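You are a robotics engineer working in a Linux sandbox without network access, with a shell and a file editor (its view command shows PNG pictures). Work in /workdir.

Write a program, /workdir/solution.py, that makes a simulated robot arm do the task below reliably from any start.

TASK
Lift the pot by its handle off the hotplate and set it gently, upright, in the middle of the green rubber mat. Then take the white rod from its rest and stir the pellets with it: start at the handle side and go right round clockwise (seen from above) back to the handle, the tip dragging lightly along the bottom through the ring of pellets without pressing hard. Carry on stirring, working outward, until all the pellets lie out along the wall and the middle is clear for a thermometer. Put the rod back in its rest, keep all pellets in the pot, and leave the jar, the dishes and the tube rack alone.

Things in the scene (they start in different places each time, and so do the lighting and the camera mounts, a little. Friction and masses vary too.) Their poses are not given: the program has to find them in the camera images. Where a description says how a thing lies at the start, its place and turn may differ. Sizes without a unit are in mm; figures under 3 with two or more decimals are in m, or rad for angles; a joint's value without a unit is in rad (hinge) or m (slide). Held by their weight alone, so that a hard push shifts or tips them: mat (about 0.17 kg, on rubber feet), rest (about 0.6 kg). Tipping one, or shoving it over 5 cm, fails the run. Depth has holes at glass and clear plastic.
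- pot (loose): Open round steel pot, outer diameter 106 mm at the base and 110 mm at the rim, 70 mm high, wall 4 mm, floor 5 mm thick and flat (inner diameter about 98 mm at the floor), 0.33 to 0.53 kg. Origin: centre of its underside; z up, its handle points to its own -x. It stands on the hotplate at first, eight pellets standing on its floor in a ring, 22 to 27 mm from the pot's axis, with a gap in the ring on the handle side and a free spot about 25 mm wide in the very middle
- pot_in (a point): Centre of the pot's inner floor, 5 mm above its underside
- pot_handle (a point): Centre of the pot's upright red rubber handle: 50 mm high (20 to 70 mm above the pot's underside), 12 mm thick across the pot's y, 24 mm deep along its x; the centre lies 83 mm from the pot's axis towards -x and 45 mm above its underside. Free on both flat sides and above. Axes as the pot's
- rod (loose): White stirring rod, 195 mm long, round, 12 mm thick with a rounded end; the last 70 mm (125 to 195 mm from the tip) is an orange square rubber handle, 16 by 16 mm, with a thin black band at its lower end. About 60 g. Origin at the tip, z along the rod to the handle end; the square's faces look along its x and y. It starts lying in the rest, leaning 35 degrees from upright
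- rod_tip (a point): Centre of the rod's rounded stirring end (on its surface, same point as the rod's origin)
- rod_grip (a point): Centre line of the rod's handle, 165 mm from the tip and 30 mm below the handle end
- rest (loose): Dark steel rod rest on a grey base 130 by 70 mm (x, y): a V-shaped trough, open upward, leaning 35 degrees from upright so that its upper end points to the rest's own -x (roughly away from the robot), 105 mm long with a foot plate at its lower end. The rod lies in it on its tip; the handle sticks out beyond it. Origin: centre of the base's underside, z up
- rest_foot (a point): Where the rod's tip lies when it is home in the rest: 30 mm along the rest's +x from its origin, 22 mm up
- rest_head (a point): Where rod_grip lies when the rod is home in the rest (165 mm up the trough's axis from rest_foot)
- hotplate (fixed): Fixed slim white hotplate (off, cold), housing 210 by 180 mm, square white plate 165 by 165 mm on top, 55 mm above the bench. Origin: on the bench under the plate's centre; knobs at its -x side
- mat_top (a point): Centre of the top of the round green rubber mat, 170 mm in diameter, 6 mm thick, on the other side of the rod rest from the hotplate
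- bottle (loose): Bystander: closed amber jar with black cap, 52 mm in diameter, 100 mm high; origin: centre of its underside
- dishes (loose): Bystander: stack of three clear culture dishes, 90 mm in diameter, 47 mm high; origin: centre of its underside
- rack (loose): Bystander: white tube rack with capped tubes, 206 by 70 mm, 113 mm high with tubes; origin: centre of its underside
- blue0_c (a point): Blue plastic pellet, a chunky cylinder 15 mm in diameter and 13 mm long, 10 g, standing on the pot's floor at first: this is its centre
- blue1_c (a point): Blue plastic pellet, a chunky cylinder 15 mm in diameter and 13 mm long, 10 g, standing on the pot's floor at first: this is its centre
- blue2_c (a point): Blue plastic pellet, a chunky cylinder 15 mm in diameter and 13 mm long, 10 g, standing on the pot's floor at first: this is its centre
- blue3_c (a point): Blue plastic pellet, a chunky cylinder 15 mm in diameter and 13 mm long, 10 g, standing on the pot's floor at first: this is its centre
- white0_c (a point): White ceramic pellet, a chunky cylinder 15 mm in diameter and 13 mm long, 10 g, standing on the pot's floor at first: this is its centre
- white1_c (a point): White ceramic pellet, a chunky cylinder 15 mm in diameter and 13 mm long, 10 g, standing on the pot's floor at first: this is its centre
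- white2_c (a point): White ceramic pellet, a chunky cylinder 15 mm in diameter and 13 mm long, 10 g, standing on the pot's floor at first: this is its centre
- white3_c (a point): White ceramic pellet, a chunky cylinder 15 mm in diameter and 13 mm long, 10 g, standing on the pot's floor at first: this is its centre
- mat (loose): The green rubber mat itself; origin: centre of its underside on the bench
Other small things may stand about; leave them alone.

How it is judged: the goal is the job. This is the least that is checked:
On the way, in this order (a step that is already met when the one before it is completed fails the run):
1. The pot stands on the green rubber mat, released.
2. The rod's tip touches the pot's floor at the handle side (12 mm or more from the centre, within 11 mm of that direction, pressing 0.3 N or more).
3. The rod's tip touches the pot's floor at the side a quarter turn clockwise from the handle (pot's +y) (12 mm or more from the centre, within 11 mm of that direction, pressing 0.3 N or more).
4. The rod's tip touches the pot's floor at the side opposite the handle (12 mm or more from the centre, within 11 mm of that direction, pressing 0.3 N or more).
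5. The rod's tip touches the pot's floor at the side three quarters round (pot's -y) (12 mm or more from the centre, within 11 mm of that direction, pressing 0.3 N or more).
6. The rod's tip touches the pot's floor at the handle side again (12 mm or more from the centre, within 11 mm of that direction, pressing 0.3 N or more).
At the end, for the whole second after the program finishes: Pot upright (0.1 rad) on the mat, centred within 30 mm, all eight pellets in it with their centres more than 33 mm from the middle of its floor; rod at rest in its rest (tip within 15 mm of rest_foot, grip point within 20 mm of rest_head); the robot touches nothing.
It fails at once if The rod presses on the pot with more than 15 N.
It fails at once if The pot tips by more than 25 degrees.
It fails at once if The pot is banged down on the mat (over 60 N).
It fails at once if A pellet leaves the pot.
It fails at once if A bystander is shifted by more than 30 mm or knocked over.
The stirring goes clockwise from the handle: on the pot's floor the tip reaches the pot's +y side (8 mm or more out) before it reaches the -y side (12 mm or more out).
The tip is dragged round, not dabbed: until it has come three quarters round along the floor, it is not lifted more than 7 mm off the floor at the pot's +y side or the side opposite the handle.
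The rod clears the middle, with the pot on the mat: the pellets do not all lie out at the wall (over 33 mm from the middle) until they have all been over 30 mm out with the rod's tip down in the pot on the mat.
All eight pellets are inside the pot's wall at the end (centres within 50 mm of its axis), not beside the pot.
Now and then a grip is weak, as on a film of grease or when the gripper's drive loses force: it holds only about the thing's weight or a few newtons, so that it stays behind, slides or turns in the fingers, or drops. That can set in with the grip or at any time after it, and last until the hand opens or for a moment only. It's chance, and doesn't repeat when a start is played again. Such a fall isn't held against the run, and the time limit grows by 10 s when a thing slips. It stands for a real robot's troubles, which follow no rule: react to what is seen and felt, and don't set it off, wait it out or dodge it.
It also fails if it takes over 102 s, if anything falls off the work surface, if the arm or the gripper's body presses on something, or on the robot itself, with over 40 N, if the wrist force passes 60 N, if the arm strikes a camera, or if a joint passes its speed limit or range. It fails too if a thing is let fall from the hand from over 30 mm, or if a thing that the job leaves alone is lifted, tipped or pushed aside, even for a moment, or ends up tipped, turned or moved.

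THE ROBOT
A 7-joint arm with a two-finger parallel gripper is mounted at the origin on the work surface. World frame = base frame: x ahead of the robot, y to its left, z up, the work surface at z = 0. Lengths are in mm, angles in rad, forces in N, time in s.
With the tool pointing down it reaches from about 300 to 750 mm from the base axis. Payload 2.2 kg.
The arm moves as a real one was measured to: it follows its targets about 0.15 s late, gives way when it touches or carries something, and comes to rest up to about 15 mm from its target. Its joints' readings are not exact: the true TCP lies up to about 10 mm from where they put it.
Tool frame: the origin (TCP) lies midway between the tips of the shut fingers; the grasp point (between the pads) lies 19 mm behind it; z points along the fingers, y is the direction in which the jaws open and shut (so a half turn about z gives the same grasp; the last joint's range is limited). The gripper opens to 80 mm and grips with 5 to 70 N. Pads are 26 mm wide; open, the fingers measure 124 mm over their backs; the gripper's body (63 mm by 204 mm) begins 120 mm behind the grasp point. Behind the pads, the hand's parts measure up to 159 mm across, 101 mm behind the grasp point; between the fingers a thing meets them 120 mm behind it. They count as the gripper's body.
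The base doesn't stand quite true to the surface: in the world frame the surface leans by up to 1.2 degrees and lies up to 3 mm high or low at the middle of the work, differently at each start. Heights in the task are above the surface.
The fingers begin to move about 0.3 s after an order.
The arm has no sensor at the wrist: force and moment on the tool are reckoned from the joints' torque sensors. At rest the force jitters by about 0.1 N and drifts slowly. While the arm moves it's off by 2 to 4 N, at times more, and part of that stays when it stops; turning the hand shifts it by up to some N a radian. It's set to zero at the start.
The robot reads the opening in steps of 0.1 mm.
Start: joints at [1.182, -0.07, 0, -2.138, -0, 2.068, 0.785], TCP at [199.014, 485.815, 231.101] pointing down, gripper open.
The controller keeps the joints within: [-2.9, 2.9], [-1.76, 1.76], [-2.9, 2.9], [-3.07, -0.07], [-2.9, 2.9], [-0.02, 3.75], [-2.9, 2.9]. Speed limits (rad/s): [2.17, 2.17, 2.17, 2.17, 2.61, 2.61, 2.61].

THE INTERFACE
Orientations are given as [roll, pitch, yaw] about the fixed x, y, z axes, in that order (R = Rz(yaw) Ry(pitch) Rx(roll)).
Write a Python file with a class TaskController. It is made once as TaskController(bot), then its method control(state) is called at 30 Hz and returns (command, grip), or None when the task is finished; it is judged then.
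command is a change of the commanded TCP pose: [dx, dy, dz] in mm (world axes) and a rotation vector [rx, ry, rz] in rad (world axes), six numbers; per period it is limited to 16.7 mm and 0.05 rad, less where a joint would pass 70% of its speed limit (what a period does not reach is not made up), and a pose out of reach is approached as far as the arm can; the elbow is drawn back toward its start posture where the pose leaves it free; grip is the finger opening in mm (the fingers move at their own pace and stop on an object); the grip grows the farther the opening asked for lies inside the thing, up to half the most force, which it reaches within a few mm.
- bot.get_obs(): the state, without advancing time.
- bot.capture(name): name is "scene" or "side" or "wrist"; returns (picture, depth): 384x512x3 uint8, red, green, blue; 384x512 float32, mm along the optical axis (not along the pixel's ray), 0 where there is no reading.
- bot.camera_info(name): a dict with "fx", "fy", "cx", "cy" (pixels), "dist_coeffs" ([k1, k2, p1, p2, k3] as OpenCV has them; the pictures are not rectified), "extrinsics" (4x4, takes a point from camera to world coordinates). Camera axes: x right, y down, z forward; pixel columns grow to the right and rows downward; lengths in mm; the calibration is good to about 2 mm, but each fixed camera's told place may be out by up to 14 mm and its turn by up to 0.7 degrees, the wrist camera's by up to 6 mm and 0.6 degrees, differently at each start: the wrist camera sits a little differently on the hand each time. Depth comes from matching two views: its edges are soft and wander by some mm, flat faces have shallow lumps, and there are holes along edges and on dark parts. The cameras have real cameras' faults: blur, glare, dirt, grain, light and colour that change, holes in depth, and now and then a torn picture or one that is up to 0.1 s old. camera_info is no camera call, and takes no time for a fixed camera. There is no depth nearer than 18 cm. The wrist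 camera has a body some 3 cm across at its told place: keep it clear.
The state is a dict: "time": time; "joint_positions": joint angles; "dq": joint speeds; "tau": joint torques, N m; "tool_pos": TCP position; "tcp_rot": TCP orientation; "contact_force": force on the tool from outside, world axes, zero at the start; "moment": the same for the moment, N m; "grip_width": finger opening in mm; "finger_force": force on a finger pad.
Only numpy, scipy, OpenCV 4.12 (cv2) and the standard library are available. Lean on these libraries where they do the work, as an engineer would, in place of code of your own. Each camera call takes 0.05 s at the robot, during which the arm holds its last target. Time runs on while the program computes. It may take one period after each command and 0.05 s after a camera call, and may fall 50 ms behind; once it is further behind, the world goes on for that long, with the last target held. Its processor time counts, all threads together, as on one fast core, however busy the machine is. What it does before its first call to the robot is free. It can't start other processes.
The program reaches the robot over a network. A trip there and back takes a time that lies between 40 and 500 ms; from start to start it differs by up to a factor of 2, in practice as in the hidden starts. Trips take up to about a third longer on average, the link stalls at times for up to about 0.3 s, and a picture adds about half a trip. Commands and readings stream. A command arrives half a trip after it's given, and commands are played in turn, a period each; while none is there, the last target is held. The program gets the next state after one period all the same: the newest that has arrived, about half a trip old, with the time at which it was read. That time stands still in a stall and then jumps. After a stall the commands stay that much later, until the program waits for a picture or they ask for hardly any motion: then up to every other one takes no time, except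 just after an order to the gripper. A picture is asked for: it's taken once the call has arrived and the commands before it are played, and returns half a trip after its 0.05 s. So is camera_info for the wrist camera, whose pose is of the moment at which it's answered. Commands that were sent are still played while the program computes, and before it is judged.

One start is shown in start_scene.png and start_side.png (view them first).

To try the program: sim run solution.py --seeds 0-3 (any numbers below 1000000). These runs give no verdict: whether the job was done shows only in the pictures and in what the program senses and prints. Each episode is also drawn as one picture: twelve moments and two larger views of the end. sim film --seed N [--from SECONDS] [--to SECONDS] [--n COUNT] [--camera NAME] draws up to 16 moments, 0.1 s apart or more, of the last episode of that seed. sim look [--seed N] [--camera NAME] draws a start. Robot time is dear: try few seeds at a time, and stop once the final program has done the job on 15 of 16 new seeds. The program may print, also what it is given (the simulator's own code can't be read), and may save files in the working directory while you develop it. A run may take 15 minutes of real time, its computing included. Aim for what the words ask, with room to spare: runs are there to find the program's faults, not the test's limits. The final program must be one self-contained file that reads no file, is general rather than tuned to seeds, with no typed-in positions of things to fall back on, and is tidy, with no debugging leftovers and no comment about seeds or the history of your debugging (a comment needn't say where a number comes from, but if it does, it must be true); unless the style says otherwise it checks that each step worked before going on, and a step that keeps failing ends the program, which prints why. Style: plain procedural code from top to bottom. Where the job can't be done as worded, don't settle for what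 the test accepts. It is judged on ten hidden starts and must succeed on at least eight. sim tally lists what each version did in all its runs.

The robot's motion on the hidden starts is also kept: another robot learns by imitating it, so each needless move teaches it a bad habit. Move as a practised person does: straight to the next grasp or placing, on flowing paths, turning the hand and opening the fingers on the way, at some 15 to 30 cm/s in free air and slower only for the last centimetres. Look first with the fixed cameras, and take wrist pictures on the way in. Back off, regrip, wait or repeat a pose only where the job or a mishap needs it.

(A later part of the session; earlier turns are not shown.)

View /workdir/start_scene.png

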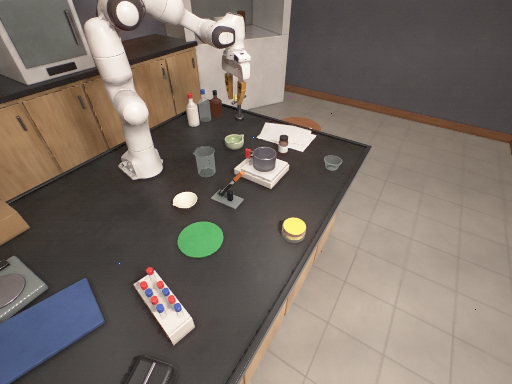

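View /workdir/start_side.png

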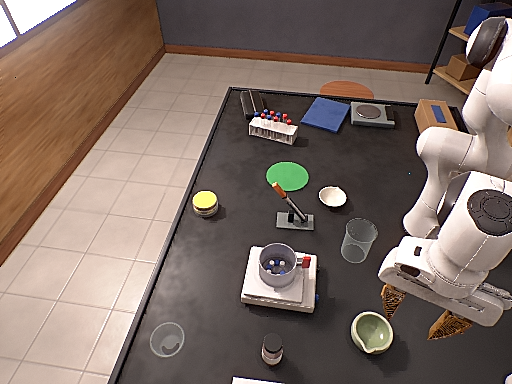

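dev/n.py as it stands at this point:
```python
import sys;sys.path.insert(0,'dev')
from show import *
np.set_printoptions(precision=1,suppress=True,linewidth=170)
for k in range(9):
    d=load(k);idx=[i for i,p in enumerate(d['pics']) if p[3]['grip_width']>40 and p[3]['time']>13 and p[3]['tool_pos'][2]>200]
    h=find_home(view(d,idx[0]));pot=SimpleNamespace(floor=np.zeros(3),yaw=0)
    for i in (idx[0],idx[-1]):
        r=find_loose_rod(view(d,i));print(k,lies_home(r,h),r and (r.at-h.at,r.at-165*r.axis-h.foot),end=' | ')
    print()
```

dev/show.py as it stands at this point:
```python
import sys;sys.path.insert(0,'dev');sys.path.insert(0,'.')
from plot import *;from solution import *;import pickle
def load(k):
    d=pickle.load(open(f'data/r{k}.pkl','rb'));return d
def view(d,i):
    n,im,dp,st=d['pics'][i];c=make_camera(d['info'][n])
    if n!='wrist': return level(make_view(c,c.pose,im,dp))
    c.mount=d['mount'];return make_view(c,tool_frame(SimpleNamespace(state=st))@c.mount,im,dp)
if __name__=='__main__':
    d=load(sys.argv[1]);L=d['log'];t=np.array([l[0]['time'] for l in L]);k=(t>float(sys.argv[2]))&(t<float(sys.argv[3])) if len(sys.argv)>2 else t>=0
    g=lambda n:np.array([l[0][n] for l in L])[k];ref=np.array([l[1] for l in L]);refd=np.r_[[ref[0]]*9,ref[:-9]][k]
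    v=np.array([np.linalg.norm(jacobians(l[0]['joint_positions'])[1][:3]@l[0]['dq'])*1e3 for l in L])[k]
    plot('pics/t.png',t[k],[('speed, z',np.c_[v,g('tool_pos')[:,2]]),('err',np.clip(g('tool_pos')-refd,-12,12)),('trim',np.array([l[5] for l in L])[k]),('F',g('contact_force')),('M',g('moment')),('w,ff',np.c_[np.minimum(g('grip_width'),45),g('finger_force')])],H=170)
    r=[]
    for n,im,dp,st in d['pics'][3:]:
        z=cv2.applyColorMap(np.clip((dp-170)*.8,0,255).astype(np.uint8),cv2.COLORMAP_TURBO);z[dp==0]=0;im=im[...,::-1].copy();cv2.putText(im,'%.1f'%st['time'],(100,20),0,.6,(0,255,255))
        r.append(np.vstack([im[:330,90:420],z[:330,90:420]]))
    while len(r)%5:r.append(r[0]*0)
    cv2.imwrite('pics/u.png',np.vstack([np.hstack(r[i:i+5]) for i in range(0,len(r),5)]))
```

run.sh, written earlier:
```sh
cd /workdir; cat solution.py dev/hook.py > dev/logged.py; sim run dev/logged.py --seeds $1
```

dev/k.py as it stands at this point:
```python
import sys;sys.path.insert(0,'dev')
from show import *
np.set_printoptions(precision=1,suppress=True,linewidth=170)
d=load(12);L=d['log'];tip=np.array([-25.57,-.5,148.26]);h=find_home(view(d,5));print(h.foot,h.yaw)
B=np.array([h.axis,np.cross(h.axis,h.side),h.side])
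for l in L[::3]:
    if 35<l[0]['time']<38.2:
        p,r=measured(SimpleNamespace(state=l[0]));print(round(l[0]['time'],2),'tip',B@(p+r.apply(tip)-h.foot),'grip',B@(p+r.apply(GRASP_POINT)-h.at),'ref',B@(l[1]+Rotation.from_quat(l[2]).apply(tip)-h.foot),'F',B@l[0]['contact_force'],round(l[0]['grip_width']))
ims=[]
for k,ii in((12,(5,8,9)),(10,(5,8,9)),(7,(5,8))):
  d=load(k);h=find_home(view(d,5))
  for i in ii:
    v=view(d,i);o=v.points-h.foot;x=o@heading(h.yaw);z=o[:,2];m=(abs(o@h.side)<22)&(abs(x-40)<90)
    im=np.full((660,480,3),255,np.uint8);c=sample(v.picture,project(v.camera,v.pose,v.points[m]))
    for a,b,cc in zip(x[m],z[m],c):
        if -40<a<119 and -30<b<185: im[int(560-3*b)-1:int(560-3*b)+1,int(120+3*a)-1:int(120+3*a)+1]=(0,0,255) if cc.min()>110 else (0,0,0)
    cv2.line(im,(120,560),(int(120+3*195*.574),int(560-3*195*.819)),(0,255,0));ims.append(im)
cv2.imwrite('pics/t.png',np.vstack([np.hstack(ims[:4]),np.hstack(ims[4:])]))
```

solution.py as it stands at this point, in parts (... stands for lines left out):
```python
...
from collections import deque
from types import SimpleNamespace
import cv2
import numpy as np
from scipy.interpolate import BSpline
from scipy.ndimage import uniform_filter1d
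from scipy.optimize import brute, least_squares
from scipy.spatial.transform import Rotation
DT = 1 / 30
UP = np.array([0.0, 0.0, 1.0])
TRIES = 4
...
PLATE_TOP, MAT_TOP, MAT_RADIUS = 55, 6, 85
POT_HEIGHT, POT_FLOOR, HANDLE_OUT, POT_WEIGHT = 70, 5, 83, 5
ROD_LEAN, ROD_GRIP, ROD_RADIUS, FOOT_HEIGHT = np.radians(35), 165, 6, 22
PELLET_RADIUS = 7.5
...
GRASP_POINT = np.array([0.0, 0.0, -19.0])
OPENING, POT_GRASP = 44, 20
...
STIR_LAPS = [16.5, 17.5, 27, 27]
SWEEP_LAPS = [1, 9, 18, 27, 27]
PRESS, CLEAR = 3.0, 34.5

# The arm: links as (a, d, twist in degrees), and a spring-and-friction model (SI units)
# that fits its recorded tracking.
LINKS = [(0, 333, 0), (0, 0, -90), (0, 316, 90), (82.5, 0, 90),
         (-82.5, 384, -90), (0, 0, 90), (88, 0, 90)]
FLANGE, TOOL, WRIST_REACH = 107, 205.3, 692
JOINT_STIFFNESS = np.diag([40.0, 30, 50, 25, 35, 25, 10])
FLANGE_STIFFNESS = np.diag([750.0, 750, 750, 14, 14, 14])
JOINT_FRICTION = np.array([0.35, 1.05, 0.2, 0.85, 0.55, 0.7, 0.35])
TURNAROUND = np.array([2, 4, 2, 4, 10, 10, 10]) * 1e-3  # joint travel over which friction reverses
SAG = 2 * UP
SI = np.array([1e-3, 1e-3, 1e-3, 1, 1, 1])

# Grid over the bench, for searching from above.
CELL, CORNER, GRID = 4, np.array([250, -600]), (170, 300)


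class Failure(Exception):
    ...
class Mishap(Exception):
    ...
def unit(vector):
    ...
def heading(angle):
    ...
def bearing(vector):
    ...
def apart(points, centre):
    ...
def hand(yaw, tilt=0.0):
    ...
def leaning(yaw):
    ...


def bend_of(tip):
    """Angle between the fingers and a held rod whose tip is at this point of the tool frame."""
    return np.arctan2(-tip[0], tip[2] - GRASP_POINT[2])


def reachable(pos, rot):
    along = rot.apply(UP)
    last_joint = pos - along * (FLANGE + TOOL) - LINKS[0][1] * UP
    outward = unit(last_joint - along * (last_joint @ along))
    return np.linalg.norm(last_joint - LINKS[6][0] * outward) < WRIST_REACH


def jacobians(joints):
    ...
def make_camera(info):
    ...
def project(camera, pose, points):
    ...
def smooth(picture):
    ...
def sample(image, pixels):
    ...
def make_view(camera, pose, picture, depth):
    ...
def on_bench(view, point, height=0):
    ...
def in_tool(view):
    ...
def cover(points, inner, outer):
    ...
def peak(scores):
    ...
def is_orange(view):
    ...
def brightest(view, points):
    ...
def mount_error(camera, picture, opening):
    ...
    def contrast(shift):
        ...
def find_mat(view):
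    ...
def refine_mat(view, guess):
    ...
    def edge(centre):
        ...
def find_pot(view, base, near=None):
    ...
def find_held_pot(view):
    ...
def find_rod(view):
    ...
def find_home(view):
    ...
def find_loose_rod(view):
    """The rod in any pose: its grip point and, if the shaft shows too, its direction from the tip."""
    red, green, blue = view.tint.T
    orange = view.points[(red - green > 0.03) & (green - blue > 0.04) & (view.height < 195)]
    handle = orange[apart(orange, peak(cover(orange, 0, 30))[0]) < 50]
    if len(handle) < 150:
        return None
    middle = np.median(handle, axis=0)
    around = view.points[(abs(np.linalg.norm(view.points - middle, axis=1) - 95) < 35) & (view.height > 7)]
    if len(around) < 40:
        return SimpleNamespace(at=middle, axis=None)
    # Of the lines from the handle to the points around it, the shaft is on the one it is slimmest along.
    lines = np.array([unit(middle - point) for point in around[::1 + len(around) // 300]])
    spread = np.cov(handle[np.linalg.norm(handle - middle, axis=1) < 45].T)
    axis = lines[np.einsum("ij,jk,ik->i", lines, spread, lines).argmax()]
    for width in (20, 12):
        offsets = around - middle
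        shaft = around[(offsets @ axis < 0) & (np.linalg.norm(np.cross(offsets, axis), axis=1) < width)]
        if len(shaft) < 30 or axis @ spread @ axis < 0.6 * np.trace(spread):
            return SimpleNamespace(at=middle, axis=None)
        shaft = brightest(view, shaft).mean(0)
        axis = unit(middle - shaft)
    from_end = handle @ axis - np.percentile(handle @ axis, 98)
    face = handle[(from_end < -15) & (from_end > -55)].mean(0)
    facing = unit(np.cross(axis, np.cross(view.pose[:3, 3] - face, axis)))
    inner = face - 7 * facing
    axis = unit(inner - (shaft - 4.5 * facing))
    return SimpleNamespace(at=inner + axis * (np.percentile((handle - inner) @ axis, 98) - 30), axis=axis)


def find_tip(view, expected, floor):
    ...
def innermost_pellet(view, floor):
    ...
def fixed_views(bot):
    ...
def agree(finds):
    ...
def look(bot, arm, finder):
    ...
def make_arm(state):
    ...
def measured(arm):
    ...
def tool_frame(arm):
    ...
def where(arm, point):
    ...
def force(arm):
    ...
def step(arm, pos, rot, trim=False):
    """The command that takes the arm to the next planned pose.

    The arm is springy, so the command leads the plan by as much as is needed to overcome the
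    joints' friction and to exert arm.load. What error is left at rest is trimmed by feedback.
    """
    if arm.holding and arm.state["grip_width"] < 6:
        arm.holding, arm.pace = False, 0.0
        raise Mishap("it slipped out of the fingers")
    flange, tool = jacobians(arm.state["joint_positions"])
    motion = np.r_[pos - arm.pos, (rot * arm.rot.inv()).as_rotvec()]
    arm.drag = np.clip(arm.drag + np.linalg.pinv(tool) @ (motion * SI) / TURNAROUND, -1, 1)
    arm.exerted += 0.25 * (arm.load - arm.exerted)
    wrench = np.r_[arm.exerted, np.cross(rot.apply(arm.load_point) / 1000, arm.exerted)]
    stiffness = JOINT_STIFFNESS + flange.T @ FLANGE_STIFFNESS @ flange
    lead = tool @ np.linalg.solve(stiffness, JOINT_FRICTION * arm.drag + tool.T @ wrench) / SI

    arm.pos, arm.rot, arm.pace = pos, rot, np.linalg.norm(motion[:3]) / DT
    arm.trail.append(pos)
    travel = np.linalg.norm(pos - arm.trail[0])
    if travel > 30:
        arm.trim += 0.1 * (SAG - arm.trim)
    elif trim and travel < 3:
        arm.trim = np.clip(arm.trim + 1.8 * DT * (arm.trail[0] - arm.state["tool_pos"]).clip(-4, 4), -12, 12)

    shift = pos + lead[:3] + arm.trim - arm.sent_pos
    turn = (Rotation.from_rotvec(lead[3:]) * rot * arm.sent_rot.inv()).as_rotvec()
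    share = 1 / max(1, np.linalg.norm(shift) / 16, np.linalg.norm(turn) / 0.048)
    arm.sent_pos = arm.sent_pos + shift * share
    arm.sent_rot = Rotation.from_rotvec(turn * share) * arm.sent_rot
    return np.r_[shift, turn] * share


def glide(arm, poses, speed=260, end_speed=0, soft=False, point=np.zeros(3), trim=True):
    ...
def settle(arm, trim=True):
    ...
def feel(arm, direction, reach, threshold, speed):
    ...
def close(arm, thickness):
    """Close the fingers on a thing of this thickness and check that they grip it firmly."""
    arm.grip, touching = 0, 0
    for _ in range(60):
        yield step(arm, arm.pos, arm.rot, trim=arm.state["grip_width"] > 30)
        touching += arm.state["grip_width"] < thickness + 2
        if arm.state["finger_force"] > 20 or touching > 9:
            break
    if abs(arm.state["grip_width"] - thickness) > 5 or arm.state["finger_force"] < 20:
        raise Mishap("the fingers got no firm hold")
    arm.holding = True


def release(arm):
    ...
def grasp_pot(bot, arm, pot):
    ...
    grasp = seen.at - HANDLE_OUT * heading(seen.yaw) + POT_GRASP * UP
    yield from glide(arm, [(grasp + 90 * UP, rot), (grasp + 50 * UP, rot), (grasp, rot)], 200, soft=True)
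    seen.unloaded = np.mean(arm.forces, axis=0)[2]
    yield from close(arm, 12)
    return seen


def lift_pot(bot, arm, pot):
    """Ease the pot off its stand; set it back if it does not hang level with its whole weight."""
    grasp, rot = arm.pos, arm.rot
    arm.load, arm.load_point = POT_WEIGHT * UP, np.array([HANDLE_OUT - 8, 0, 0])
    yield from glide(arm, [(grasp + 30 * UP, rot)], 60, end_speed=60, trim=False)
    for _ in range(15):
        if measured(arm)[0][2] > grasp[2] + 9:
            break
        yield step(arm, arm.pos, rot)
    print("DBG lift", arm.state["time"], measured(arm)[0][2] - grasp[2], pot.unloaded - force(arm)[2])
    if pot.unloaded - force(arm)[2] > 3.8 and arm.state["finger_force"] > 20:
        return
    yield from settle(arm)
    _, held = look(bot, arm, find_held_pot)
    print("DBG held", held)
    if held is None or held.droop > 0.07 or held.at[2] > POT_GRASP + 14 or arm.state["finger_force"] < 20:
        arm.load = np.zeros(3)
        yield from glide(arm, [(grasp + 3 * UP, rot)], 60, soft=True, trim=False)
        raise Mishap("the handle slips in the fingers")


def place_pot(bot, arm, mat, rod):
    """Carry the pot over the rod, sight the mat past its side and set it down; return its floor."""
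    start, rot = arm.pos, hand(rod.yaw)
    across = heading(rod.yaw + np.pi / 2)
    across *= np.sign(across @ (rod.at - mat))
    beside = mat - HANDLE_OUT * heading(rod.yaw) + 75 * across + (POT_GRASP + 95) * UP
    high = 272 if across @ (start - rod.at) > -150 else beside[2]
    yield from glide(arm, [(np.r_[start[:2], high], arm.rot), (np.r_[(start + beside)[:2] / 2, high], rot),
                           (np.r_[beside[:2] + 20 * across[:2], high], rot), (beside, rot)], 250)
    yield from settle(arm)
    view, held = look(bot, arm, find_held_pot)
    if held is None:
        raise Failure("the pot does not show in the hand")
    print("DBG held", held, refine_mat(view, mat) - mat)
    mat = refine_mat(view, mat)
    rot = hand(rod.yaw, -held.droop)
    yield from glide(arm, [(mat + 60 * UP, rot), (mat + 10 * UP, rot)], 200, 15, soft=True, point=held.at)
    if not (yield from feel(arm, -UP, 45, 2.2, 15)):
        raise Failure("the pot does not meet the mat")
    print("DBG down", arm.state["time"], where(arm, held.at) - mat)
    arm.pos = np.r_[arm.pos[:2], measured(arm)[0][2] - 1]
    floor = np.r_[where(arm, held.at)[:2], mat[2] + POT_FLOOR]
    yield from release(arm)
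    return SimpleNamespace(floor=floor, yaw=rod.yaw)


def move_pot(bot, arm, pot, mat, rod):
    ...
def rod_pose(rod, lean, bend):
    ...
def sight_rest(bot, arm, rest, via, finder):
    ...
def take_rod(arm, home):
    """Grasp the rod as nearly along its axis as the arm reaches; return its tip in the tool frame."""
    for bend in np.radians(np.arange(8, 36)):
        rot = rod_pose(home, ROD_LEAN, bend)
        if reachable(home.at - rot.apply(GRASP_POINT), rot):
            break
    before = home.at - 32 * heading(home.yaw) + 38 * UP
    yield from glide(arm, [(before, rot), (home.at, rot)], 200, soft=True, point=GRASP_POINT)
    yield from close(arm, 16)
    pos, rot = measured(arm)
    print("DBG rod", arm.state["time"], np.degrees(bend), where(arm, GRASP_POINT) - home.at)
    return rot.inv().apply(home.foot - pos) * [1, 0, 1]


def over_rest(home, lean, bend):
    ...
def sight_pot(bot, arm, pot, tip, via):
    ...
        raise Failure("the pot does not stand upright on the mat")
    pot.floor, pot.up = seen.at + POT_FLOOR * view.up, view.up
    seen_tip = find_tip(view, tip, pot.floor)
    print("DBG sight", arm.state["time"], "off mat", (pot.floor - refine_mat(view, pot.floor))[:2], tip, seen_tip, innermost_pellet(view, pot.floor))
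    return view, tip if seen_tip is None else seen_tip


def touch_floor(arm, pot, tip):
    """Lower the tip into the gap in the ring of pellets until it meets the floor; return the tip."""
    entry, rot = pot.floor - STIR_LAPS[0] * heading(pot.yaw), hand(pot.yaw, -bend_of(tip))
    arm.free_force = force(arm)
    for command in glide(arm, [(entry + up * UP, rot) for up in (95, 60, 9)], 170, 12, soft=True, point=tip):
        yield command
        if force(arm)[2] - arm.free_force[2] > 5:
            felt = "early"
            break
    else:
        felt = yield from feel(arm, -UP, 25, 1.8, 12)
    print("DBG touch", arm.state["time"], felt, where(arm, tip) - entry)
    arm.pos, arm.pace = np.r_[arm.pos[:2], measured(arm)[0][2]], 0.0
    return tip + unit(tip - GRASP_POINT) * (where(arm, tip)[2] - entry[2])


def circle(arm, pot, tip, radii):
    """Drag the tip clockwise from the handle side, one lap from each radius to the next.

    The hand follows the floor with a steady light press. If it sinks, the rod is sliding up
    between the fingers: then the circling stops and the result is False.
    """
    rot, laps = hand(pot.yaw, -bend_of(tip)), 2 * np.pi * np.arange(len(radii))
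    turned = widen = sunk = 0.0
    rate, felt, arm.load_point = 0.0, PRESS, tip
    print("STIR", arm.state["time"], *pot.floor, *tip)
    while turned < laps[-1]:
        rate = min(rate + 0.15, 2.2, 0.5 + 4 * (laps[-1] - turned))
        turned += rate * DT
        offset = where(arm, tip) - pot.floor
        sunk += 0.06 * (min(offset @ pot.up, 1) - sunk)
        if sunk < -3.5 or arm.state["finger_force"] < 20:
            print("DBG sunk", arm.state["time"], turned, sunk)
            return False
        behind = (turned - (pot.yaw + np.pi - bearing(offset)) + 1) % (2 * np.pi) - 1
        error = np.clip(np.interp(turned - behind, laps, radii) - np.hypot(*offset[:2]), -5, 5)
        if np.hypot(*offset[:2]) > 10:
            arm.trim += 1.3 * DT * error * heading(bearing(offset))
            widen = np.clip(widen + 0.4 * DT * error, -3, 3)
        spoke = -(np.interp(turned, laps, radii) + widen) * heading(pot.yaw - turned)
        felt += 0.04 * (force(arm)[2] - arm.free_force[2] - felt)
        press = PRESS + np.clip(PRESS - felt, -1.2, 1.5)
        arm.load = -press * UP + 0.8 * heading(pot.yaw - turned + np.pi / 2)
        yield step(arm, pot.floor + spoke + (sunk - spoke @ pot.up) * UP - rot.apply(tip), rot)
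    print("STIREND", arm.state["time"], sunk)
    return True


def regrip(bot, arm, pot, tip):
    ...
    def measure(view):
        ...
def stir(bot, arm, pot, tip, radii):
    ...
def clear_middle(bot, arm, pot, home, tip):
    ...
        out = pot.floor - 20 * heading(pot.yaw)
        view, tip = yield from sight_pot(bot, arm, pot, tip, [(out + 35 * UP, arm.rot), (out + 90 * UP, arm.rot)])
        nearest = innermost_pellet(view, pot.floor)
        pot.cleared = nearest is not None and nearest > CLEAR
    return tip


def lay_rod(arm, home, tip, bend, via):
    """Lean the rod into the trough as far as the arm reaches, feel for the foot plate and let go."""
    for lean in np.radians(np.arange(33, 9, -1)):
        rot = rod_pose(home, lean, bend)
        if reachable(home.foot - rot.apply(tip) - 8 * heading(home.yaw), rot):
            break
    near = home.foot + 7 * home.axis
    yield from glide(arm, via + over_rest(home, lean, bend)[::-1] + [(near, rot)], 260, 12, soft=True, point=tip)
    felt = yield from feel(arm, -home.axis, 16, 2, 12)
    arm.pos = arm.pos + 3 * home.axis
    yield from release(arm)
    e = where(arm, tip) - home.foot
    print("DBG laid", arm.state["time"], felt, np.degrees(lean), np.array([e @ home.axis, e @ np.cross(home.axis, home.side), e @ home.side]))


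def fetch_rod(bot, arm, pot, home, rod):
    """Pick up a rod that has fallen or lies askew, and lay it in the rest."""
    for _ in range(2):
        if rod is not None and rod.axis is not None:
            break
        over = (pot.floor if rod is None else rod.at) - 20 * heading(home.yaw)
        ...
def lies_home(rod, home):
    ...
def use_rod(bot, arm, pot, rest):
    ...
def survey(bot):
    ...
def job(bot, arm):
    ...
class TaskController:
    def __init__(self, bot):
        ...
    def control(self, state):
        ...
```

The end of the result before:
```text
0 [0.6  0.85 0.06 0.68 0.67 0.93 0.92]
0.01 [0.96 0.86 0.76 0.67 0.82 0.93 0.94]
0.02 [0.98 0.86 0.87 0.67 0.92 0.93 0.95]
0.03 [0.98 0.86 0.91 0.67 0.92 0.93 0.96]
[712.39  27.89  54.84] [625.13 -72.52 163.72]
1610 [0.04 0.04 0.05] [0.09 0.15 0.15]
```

```bash
cd /workdir; python3 - <<'E'
s=open('solution.py').read()
def between(a,b,new):
    global s
    i=s.index(a);j=s.index(b,i);s=s[:i]+new+s[j:]
def rep(a,b):
    global s
    assert a in s,a
    s=s.replace(a,b)
rep("peak(cover(orange, 0, 30))[0]","peak(cover(orange, 0, 30) - 4 * cover(orange, 40, 52))[0]")
rep("(red - green > 0.03) & (green - blue > 0.04) & (view.height < 195)]","(red - green > 0.4 * (green - blue)) & (green - blue > 0.04) & (view.height < 195)]")
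rep("    arm.drag = np.clip(arm.drag + np.linalg.pinv(tool) @ (motion * SI) / TURNAROUND, -1, 1)\n","""    inverse = np.linalg.pinv(tool)
    elbow = -ELBOW_RETURN * arm.state["joint_positions"][2] * (np.eye(7) - inverse @ tool)[2]
    arm.drag = np.clip(arm.drag + (inverse @ (motion * SI) + elbow) / TURNAROUND, -1, 1)
""")
rep("SAG = 2 * UP","ELBOW_RETURN = 0.02  # how fast the controller draws the third joint back, per period\nSAG = 2 * UP")
rep("FLANGE, TOOL, WRIST_REACH = 107, 205.3, 692","FLANGE, TOOL, WRIST_REACH = 107, 205.3, 706")
rep("def reachable(pos, rot):","def reachable(pos, rot, spare=0):")
rep("< WRIST_REACH","< WRIST_REACH - spare")
rep("reachable(home.at - rot.apply(GRASP_POINT), rot)","reachable(home.at - rot.apply(GRASP_POINT), rot, spare=20)")
between("def feel","def close",'''def feel(arm, point, direction, speed, reach, threshold, free_axes):
    """Creep along a direction until the force against it grows by the threshold; tell whether it did.

    On the way a point of the tool is kept on its line along the free axes.
    """
    for tick in range(round(reach / speed / DT)):
        yield step(arm, arm.pos + direction * speed * DT, arm.rot)
        if tick <= 6:
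            arm.free_force = np.mean(arm.forces, axis=0)
        else:
            error = (arm.pos + arm.rot.apply(point) - where(arm, point)).clip(-4, 4)
            arm.trim += 1.5 * DT * (free_axes @ error) @ free_axes
        if (arm.free_force - force(arm)) @ direction > threshold:
            arm.pace = 0.0
            return True
    arm.pace = 0.0
    return False


''')
rep("feel(arm, -UP, 45, 2.2, 15)","feel(arm, held.at, -UP, 15, 45, 2.2, LEVEL)")
rep("feel(arm, -UP, 25, 1.8, 12)","feel(arm, tip, -UP, 12, 25, 1.8, LEVEL)")
rep("TRIES = 4","LEVEL = np.eye(3)[:2]\nTRIES = 4")
between("def lay_rod","    e = where(arm, tip) - home.foot",'''def lay_rod(arm, home, tip, bend, via):
    """Lean the rod onto the trough's lip, slide it down until it meets the foot plate and let go.

    Its weight lies just beyond the lip: let go short of the lip or of the plate, it rocks, and
    its tip jumps the plate.
    """
    for lean in np.radians(np.arange(36, 9, -1)):
        rot = rod_pose(home, lean, bend)
        if reachable(home.foot - rot.apply(tip), rot):
            break
    near = home.foot + 6 * home.axis
    yield from glide(arm, via + over_rest(home, lean, bend)[::-1] + [(near, rot)], 260, 12, soft=True, point=tip)
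    felt = yield from feel(arm, tip, -home.axis, 12, 16, 2.2, home.side[None])
    arm.pos = arm.pos + 2 * home.axis
    yield from release(arm)
''')
rep("e @ home.side]))","e @ home.side]), (where(arm, GRASP_POINT) - home.at) @ np.cross(home.axis, home.side))")
open('solution.py','w').write(s)
E
sed -i 's/range(9)/range(13)/' dev/n.py; python3 dev/n.py | cut -c1-170; bash dev/run.sh 8,10
```

```text
0 True (array([-0. , -1.8,  0.3]), array([-1.6,  0.9,  1.1])) | 0 True (array([ 2.7, -1.2, -0.6]), array([-1.2, -3.7,  2.3])) | 
1 True (array([ 0.1, -0.6,  0.2]), array([-1.7,  0.1,  1.5])) | 1 True (array([ 1.8, -0.6, -0.2]), array([-2. ,  1.2,  2.4])) | 
2 True (array([0. , 0.2, 1. ]), array([-1.4,  0.4,  2. ])) | 2 True (array([3.5, 2.9, 0.3]), array([-1.7,  3.3,  4.1])) | 
3 True (array([ 0.3, -0.4,  1.7]), array([-1.1,  0.1,  2.6])) | 3 True (array([3.4, 2.2, 0.6]), array([-2.5,  1.6,  4.6])) | 
4 True (array([ 0.1, -0.4,  0.3]), array([-1.8,  0.2,  1.7])) | 4 True (array([ 3.8, -3.5,  0.2]), array([-0.5, -2.3,  3.3])) | 
5 True (array([ 0.7, -0.6,  0.4]), array([-1.8,  0.3,  2.2])) | 5 True (array([ 3.4, -2.2, -0.7]), array([-3.5,  2. ,  4.6])) | 
6 True (array([-0. , -0.4,  1. ]), array([-1.2,  0.1,  1.9])) | 6 False (array([  1.6,   1.7, -19.5]), array([-19.8,  10.1,  -0.4])) | 
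7 True (array([ 0.4, -0.2,  1.3]), array([-0.6,  0.1,  1.9])) | 7 True (array([1.7, 1.6, 0.5]), array([-3.6, -2.6,  4. ])) | 
8 True (array([-0.6,  0.1,  0.3]), array([-1.4, -0.3,  0.9])) | 8 True (array([ 3. ,  0.3, -1.9]), array([-5.4, -1.9,  4. ])) | 
9 True (array([ 0.5, -0.4,  0.9]), array([-1. , -0. ,  1.9])) | 9 False (array([  1.8,   0.5, -20.8]), array([-21.5,   7.3,  -0.2])) | 
10 True (array([-0.4,  0.5,  0.7]), array([-1.8,  0.7,  1.7])) | 10 True (array([1.3, 1.6, 0.2]), array([-1.2, -0.1,  1.6])) | 
11 True (array([-0.5, -0.5,  0.8]), array([-1.2,  0. ,  1.3])) | 11 False (array([ -4.4,  -4.2, -21.1]), array([-29.1,   1.4,  -0.1])) | 
12 True (array([-0.5, -0. ,  0.6]), array([0.1, 0.1, 0.2])) | 12 False (array([ -4.9,  -3.4, -20.4]), array([-28.6,   0.4,  -0.4])) | 
seed 8: ran (42.08 s, 0.46 s of it while the program computed)
  peaks (forces smoothed over 0.04 s; joint_speed as a share of its limit): {'wrist_N': 6.25, 'joint_speed': 0.7}
  printed:
    LOG 14
    DBG lift 6.9 12.652376712525395 6.055180720487683
    DBG held (at=([82.23,  0.  , 22.  ]), droop=(0.019436000732854165)) [-1.31 -6.73  7.63]
    DBG down 12.8167 [-0.53  2.01 -0.95]
    DBG rod 18.6667 8.0 [ 1.68 -0.1   0.23]
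    DBG sight 21.5833 off mat [-2.09  0.58] [-25.44  -0.   145.18] [-25.78   1.57 145.12] 22.341728353959056
    DBG touch 23.5417 True [-0.42 -0.6   3.57]
    STIR 23.5417 620.0438477922451 -216.66490816750027 17.363919288094166 -26.33907115988216 1.6079918265752609 148.65173256134378
    STIREND 32.5083 -0.7972345122655256
    DBG sight 34.375 off mat [-1.98  0.75] [-26.34   1.61 148.65] [-23.02   0.57 149.15] 37.74399494368018
    DBG laid 38.6667 False 36.0 [-4.57 -0.97 -0.32] -3.324862431789369
    DBG end True [ 2.23 -0.76 -1.36] [-3.48 -0.87  2.68]
    Done: the pot is on the mat, its middle is clear and the rod is in its rest.
seed 10: ran (41.68 s, 0.45 s of it while the program computed)
  peaks (forces smoothed over 0.04 s; joint_speed as a share of its limit): {'wrist_N': 6.62, 'joint_speed': 0.6}
  printed:
    LOG 13
    DBG lift 6.7 11.02660237226226 5.321780025682364
    DBG held (at=([81.44,  0.  , 24.88]), droop=(0.03851567181896292)) [-7.7  -9.1   3.22]
    DBG down 12.6 [-0.94  1.12 -1.21]
    DBG rod 18.175 8.0 [ 1.55 -1.06 -0.63]
    DBG sight 20.925 off mat [-3.46  0.35] [-25.8   -0.   144.34] [ -6.58   0.12 146.23] 24.37153205687844
    DBG touch 23.6167 True [ 0.16  0.15 -4.41]
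    STIR 23.6167 492.79565549993777 -308.7224781567908 12.832506610368362 -6.407702827214008 0.12007942609668454 141.82602079278314
    STIREND 32.5833 -0.5699744859117464
    DBG sight 34.225 off mat [-3.49  0.06] [ -6.41   0.12 141.83] [ -8.72   0.14 141.72] 37.582344741712205
    DBG laid 38.5833 True 36.0 [-4.38  0.15 -0.2 ] -2.4789436724879486
    DBG end True [ 3.88 -2.23 -1.45] [-0.32 -0.12  1.57]
    Done: the pot is on the mat, its middle is clear and the rod is in its rest.
seed 8 drawn, picture: /workdir/pics/film_26_8.png
seed 10 drawn, picture: /workdir/pics/film_26_10.png
2 run
```

```bash
cd /workdir; python3 dev/show.py 13 16 40; cp pics/t.png pics/v.png; cp pics/u.png pics/w.png; sed -i 's/d=load(12)/d=load(14)/;s/\[-25.57,-.5,148.26\]/[-23.02,.57,149.15]/;s/35<l\[0\]\[.time.\]<38.2/36.4<l[0]["time"]<39/;/^ims=/,$d' dev/k.py; python3 dev/k.py
```

View /workdir/pics/v.png

View /workdir/pics/w.png

```text
[518.7  20.9  26.4] -0.1238198417246219
36.43 tip [16.9  7.1 -0.9] grip [17.3 45.3 -1.5] ref [ 7.6  2.1 -0.1] F [-0.8  1.1  5.1] 14
36.53 tip [10.8  0.3  0.1] grip [13.4 27.2 -1. ] ref [ 6.8  1.  -0. ] F [-1.1  1.2  5.4] 14
36.63 tip [ 5.9 -3.1  0.7] grip [ 9.8 13.8 -0.5] ref [ 6.3  0.4 -0. ] F [0.5 0.4 5.2] 14
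36.73 tip [ 3.3 -3.5  1.1] grip [7.8 5.7 0.1] ref [ 6.  0. -0.] F [1.4 1.7 4.8] 14
36.83 tip [ 3.2 -3.2  1.1] grip [7.8 0.9 0.5] ref [ 5.2  0.  -0. ] F [0.  1.7 4.8] 14
36.93 tip [ 3.9 -2.6  0.9] grip [ 8.6 -1.8  0.7] ref [ 4.  0. -0.] F [1.2 3.2 4.9] 14
37.03 tip [ 4.5 -1.5  0.7] grip [ 9.2 -2.8  0.9] ref [ 2.8  0.  -0. ] F [0.7 2.8 5.1] 14
37.13 tip [ 4.  -1.6  0.5] grip [ 8.7 -3.5  1. ] ref [ 1.6  0.  -0. ] F [0.4 3.3 5.1] 14
37.23 tip [ 3.9 -1.6  0.4] grip [ 8.6 -3.6  1.2] ref [ 0.4  0.  -0. ] F [0.8 3.2 4.7] 14
37.33 tip [ 3.8 -1.6  0.3] grip [ 8.5 -3.6  1.2] ref [-0.8  0.  -0. ] F [0.8 3.3 4.7] 14
37.43 tip [ 3.3 -1.4  0.2] grip [ 8.  -3.5  1.3] ref [-2.  0. -0.] F [0.8 2.4 4.7] 14
37.53 tip [ 2.  -0.8  0.1] grip [ 6.7 -3.3  1.2] ref [-3.2  0.  -0. ] F [0.6 1.2 3.8] 14
37.63 tip [ 0.5 -0.6  0.2] grip [ 5.2 -3.5  1.2] ref [-4.4  0.  -0. ] F [0.4 1.4 3.9] 14
37.73 tip [-1.  -0.4  0.4] grip [ 3.7 -3.7  1.2] ref [-5.6  0.  -0. ] F [0.1 2.3 4.4] 14
37.83 tip [-2.3 -0.2  0.4] grip [ 2.4 -3.7  1.2] ref [-6.8  0.  -0. ] F [-0.   3.   4.8] 14
37.93 tip [-3.4 -0.1  0.3] grip [ 1.3 -3.7  1.2] ref [-8.  0. -0.] F [-0.   2.5  4.7] 14
38.03 tip [-3.9 -0.2  0.3] grip [ 0.8 -3.7  1.2] ref [-9.2  0.  -0. ] F [1.5 2.4 4.7] 14
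38.13 tip [-3.9 -0.4  0.3] grip [ 0.7 -3.5  1.2] ref [-8.  0. -0.] F [2.7 2.3 4.9] 14
38.23 tip [-4.  -0.8  0.3] grip [ 0.7 -3.5  1.1] ref [-8.  0. -0.] F [3.6 2.4 4.9] 14
38.33 tip [-4.1 -1.1  0.3] grip [ 0.6 -3.5  1.1] ref [-8.  0. -0.] F [4.6 2.5 5.3] 14
38.42 tip [-4.  -1.   0.3] grip [ 0.7 -3.2  1. ] ref [-8.  0. -0.] F [2.8 2.1 5.1] 14
38.53 tip [-4.  -1.1  0.3] grip [ 0.7 -3.3  1. ] ref [-8.  0. -0.] F [3.4 2.2 4.8] 14
38.63 tip [-4.1 -1.1 -0. ] grip [ 0.6 -3.3  0.8] ref [-8.  0. -0.] F [1.6 2.  4.8] 17
38.73 tip [-5.7 -0.7 -1. ] grip [-1.1 -3.4  0.2] ref [-6.4  3.3 -0.1] F [0.6 1.1 5. ] 26
38.83 tip [-6.8 -0.6 -1.4] grip [-2.1 -3.5 -0.1] ref [-2.7 10.7 -0.2] F [1.  1.7 5.2] 36
38.93 tip [-6.8 -0.6 -1.4] grip [-2.1 -3.5 -0.1] ref [ 2.9 21.  -0.3] F [0.9 1.7 5.2] 43
```

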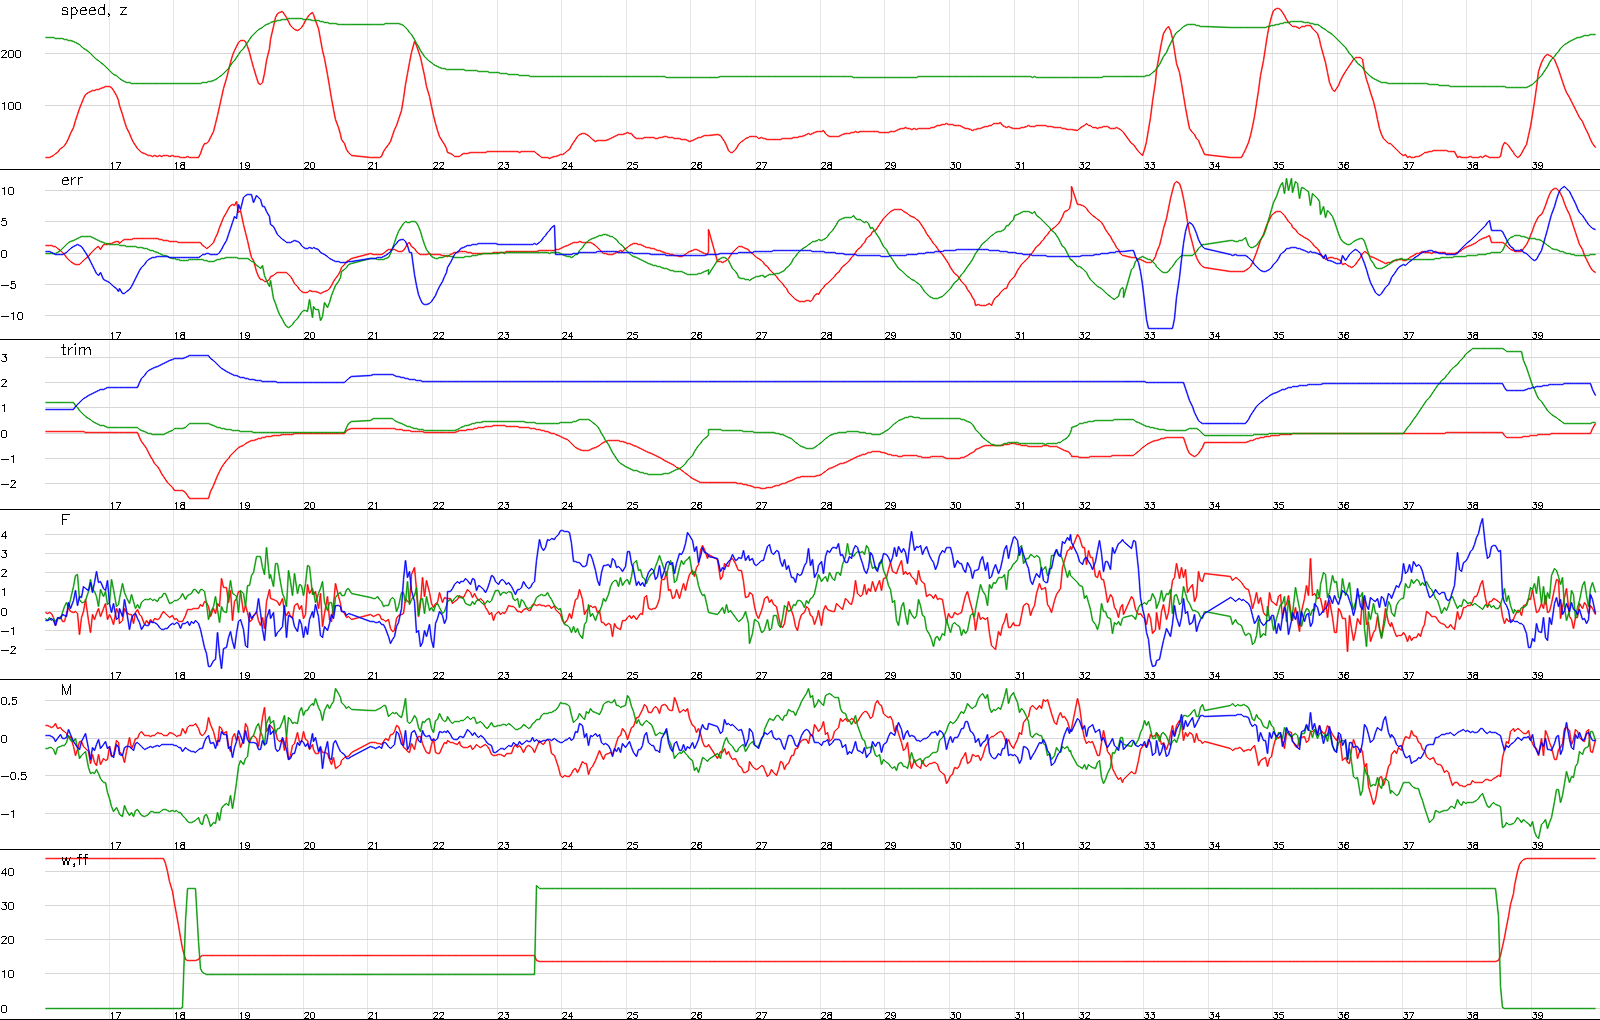

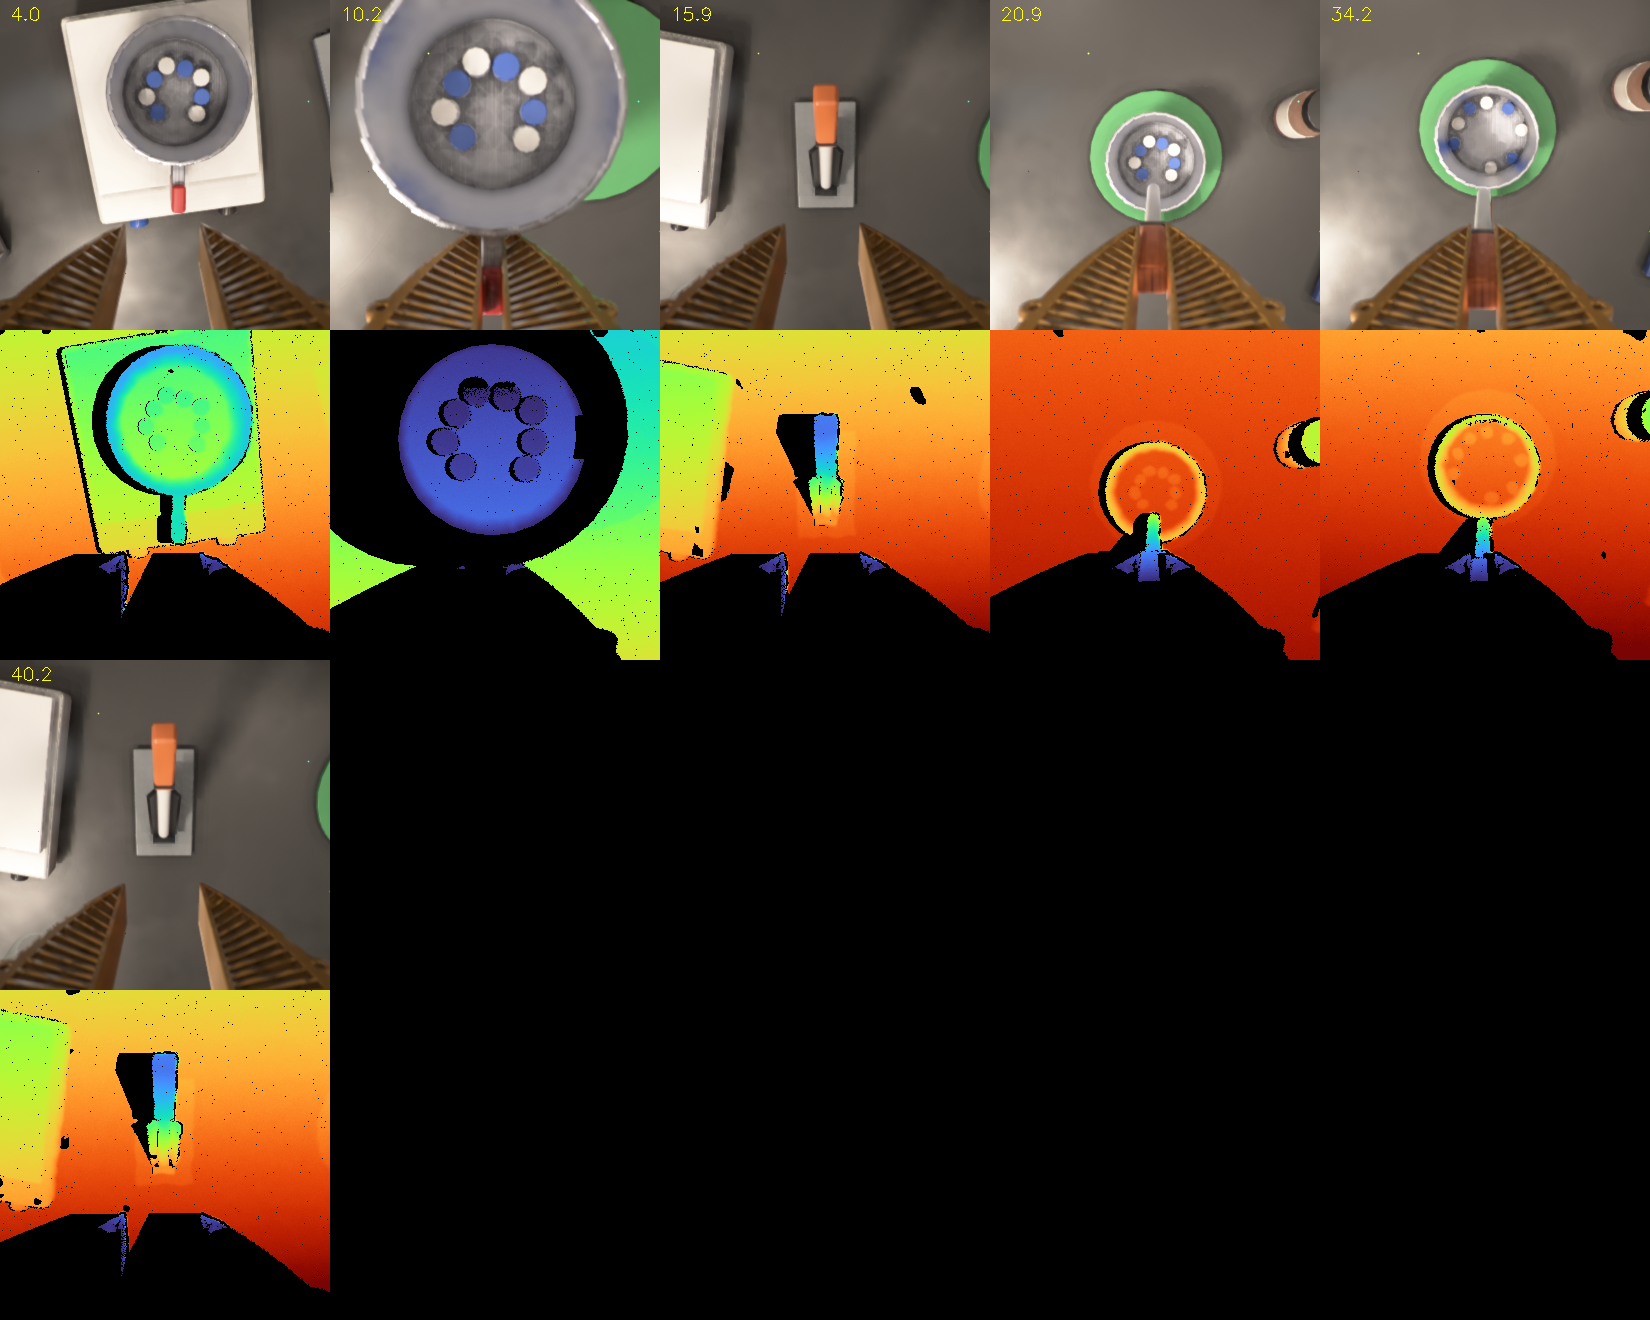

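```bash
cd /workdir; python3 - <<'E'
s=open('solution.py').read()
def between(a,b,new):
    global s
    i=s.index(a);j=s.index(b,i);s=s[:i]+new+s[j:]
def rep(a,b):
    global s
    assert a in s,a
    s=s.replace(a,b)
rep("def step(",'''def firm(arm):
    return arm.state["finger_force"] > 20


def step(''')
rep('arm.state["finger_force"] > 20 or touching','firm(arm) or touching')
rep('or arm.state["finger_force"] < 20','or not firm(arm)')
rep('and arm.state["finger_force"] > 20','and firm(arm)')
between("def lift_pot","def place_pot",'''def lift_pot(bot, arm, pot):
    """Ease the pot off its stand; set it back if it does not hang level with its whole weight."""
    grasp, rot = arm.pos, arm.rot
    arm.load, arm.load_point = POT_WEIGHT * UP, np.array([HANDLE_OUT - 8, 0, 0])
    for command in glide(arm, [(grasp + 30 * UP, rot)], 60, end_speed=60, trim=False):
        yield command
        if not firm(arm):
            break
    for _ in range(15):
        if measured(arm)[0][2] > grasp[2] + 7 or not firm(arm):
            break
        yield step(arm, arm.pos, rot)
    print("DBG lift", arm.state["time"], measured(arm)[0][2] - grasp[2], pot.unloaded - force(arm)[2])
    if firm(arm) and pot.unloaded - force(arm)[2] > 4.2:
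        return
    if firm(arm):  # it feels light: see whether it hangs as it was grasped
        yield from settle(arm)
        _, held = look(bot, arm, find_held_pot)
        print("DBG held", held)
        if held is not None and held.droop < 0.08 and held.at[2] < POT_GRASP + 14:
            return
    arm.load, arm.pace = np.zeros(3), 0.0
    yield from glide(arm, [(grasp + UP, rot)], 60, soft=True, trim=False)
    raise Mishap("the handle slips in the fingers")


''')
between("def touch_floor","def circle",'''def touch_floor(arm, pot, tip):
    """Lower the tip into the gap in the ring of pellets until it meets the floor; return the tip."""
    entry, rot = pot.floor - STIR_LAPS[0] * heading(pot.yaw), hand(pot.yaw, -bend_of(tip))
    arm.free_force = force(arm)
    for command in glide(arm, [(entry + up * UP, rot) for up in (95, 60, 11)], 170, 12, soft=True, point=tip):
        yield command
        if force(arm)[2] - arm.free_force[2] > 5 and where(arm, tip)[2] < entry[2] + 45:
            felt = "early"
            break
    else:  # a rod that slides in the fingers meets the floor unfelt; the stirring then shows it
        felt = yield from feel(arm, tip, -UP, 12, 24 if firm(arm) else 14, 1.8, LEVEL)
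    print("DBG touch", arm.state["time"], felt, where(arm, tip) - entry)
    arm.pos, arm.pace = np.r_[arm.pos[:2], measured(arm)[0][2]], 0.0
    # A few mm are put down to the camera, the remainder to the rod's place in the fingers.
    higher = where(arm, tip)[2] - entry[2]
    pot.floor = pot.floor + np.clip(higher, -2, 5) * UP
    return tip + unit(tip - GRASP_POINT) * (higher - np.clip(higher, -2, 5))


''')
rep("near = home.foot + 6 * home.axis","near = home.foot + 7 * home.axis")
rep("-home.axis, 12, 16, 2.2","-home.axis, 14, 24, 2.2")
open('solution.py','w').write(s)
E
cat > dev/mishap.py <<'E'

_T2=TaskController
class TaskController(_T2):
    t0=None;done=False
    def control(s,st):
        r=super().control(st)
        if r is None: return r
        c,g=r;w=st['grip_width'];t=st['time']
        thing=w<12.5 if MODE.startswith('pot') else 12.5<w<17
        if s.t0 is None and thing and st['finger_force']>20: s.t0=t
        if s.t0 is not None and not s.done and t>s.t0+AT:
            if g>20 or t>s.t0+AT+LONG: s.done=True;print('EMU ends',t)
            else:
                g=WIDTH
                if len(s.log)%15==0: print('EMU',t,round(w,2),round(st['finger_force'],2))
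        return c,g
E
cat > dev/emu.sh <<'E'
cd /workdir; (cat solution.py dev/hook.py; echo "MODE,AT,LONG,WIDTH=$2"; cat dev/mishap.py) > dev/emu_$1.py; sim run dev/emu_$1.py --seeds $1 | sed 's/namespace//g;s/np.float[0-9]*//g;s/array//g' | grep -v "^1 run"
E
bash dev/emu.sh 11 "'rod',5.8,99,15.97";  bash dev/emu.sh 12 "'rod',1.35,0.4,30"
```

```text
seed 11: ran (77.32 s, 0.97 s of it while the program computed)
  peaks (forces smoothed over 0.04 s; joint_speed as a share of its limit): {'wrist_N': 6.07, 'joint_speed': 0.75}
  printed:
    LOG 15
    DBG lift 6.5667 16.394023564829638 5.188099812141487
    DBG held (at=([82.8 ,  0.  , 23.51]), droop=(0.005062566118446759)) [-7.47 -5.32  5.58]
    DBG down 12.0583 [-0.58  0.28 -2.12]
    DBG rod 16.875 17.0 [ 1.45 -0.75  0.3 ]
    DBG sight 19.5 off mat [-4.92 -1.99] [-50.53  -0.   139.12] None 23.636503397954083
    DBG touch 21.5583 True [0.08 0.31 2.47]
    STIR 21.5583 614.0465464411279 -299.6351687523153 17.78973922447875 -50.5312526659422 -0.0 139.12447390430947
    EMU 23.0917 14.11 24.13
    DBG sunk 23.125 3.0183333333333313 0.3281374549724395
    Rod: it slides in the fingers
    EMU 23.5917 16.13 6.12
    EMU 24.0917 16.0 2.39
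    DBG regrip 24.3083 [-28.36  -1.32 144.63]
    EMU 24.775 16.0 1.94
    EMU 25.275 16.0 2.46
    EMU ends 25.3083
    DBG regrip 26.3917 [-28.84  -0.82 142.68]
    STIR 26.9917 614.0465464411279 -299.6351687523153 17.78973922447875 -28.835750868004425 -0.8155470596285214 142.68257008481982
    STIREND 35.9583 -0.9201182271604377
    DBG sight 37.375 off mat [-3.23 -1.52] [-28.84  -0.82 142.68] [-26.8    0.03 143.04] 31.90015087068835
    DBG touch 39.4333 True [0.59 0.43 2.43]
    STIR 39.4333 614.6809940682799 -300.9895621748968 17.36603895940482 -26.79631707951186 0.026720307489940417 143.03510666321722
    STIREND 48.4 -0.7334367779131261
    DBG sight 49.95 off mat [-3.22 -1.37] [-26.8    0.03 143.04] [-27.12   0.16 142.98] 31.63653294703022
    DBG touch 52.175 True [ 0.31 -0.65  2.44]
    STIR 52.175 614.6051227921665 -300.8941607984163 17.16338755242191 -27.11997455865721 0.15626779233032967 142.9811769147132
    STIREND 61.2167 -0.5144256657548982
    DBG sight 63.0583 off mat [-3.06 -1.38] [-27.12   0.16 142.98] [-27.17   0.07 142.97] 31.26412627699409
    DBG touch 65.2583 True [-0.64 -0.75  2.88]
    STIR 65.2583 614.4007096733511 -300.7473916291875 17.331724746137553 -27.172791437160708 0.07123057662203118 142.9723848255568
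    STIREND 74.3417 -0.5880351685749639
    DBG sight 75.7917 off mat [-3.28 -1.42] [-27.17   0.07 142.97] [-27.29  -0.39 142.95] 33.06249609323453
    Stopped: pellets stay in the middle of the pot
seed 11 drawn, picture: /workdir/pics/film_27_11.png
seed 12: ran (39.32 s, 0.25 s of it while the program computed)
  peaks (forces smoothed over 0.04 s; joint_speed as a share of its limit): {'wrist_N': 6.48, 'joint_speed': 0.7}
  printed:
    LOG 16
    DBG lift 7.3667 15.33035452511048 4.988215720632669
    DBG held (at=([82.49,  0.  , 22.91]), droop=(0.012865459443061668)) [ 7.84 13.57  7.86]
    DBG down 13.1667 [-0.19 -0.36 -1.63]
    DBG rod 18.6167 8.0 [ 1.44  0.5  -0.26]
    EMU ends 20.3833
    Rod: it slipped out of the fingers
    DBG end False [ -53.88  274.76 -103.97] [ 39.57 125.06 125.02]
    DBG fetch 24.0083 (at=([535.18, 303.27,  62.39]), axis=([-0.03,  0.84, -0.55]))
    DBG laid 35.75 False 36.0 [-17.13   2.93   1.07] 0.8457246172157992
    DBG end False [  79.05   22.06 -117.55] [ 33.01 -16.48 111.53]
    DBG fetch 37.8917 (at=([668.12,  50.57,  48.82]), axis=([ 0.82,  0.16, -0.55]))
    Stopped: the fallen rod lies where the hand cannot take it
seed 12 drawn, picture: /workdir/pics/film_28_12.png
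```

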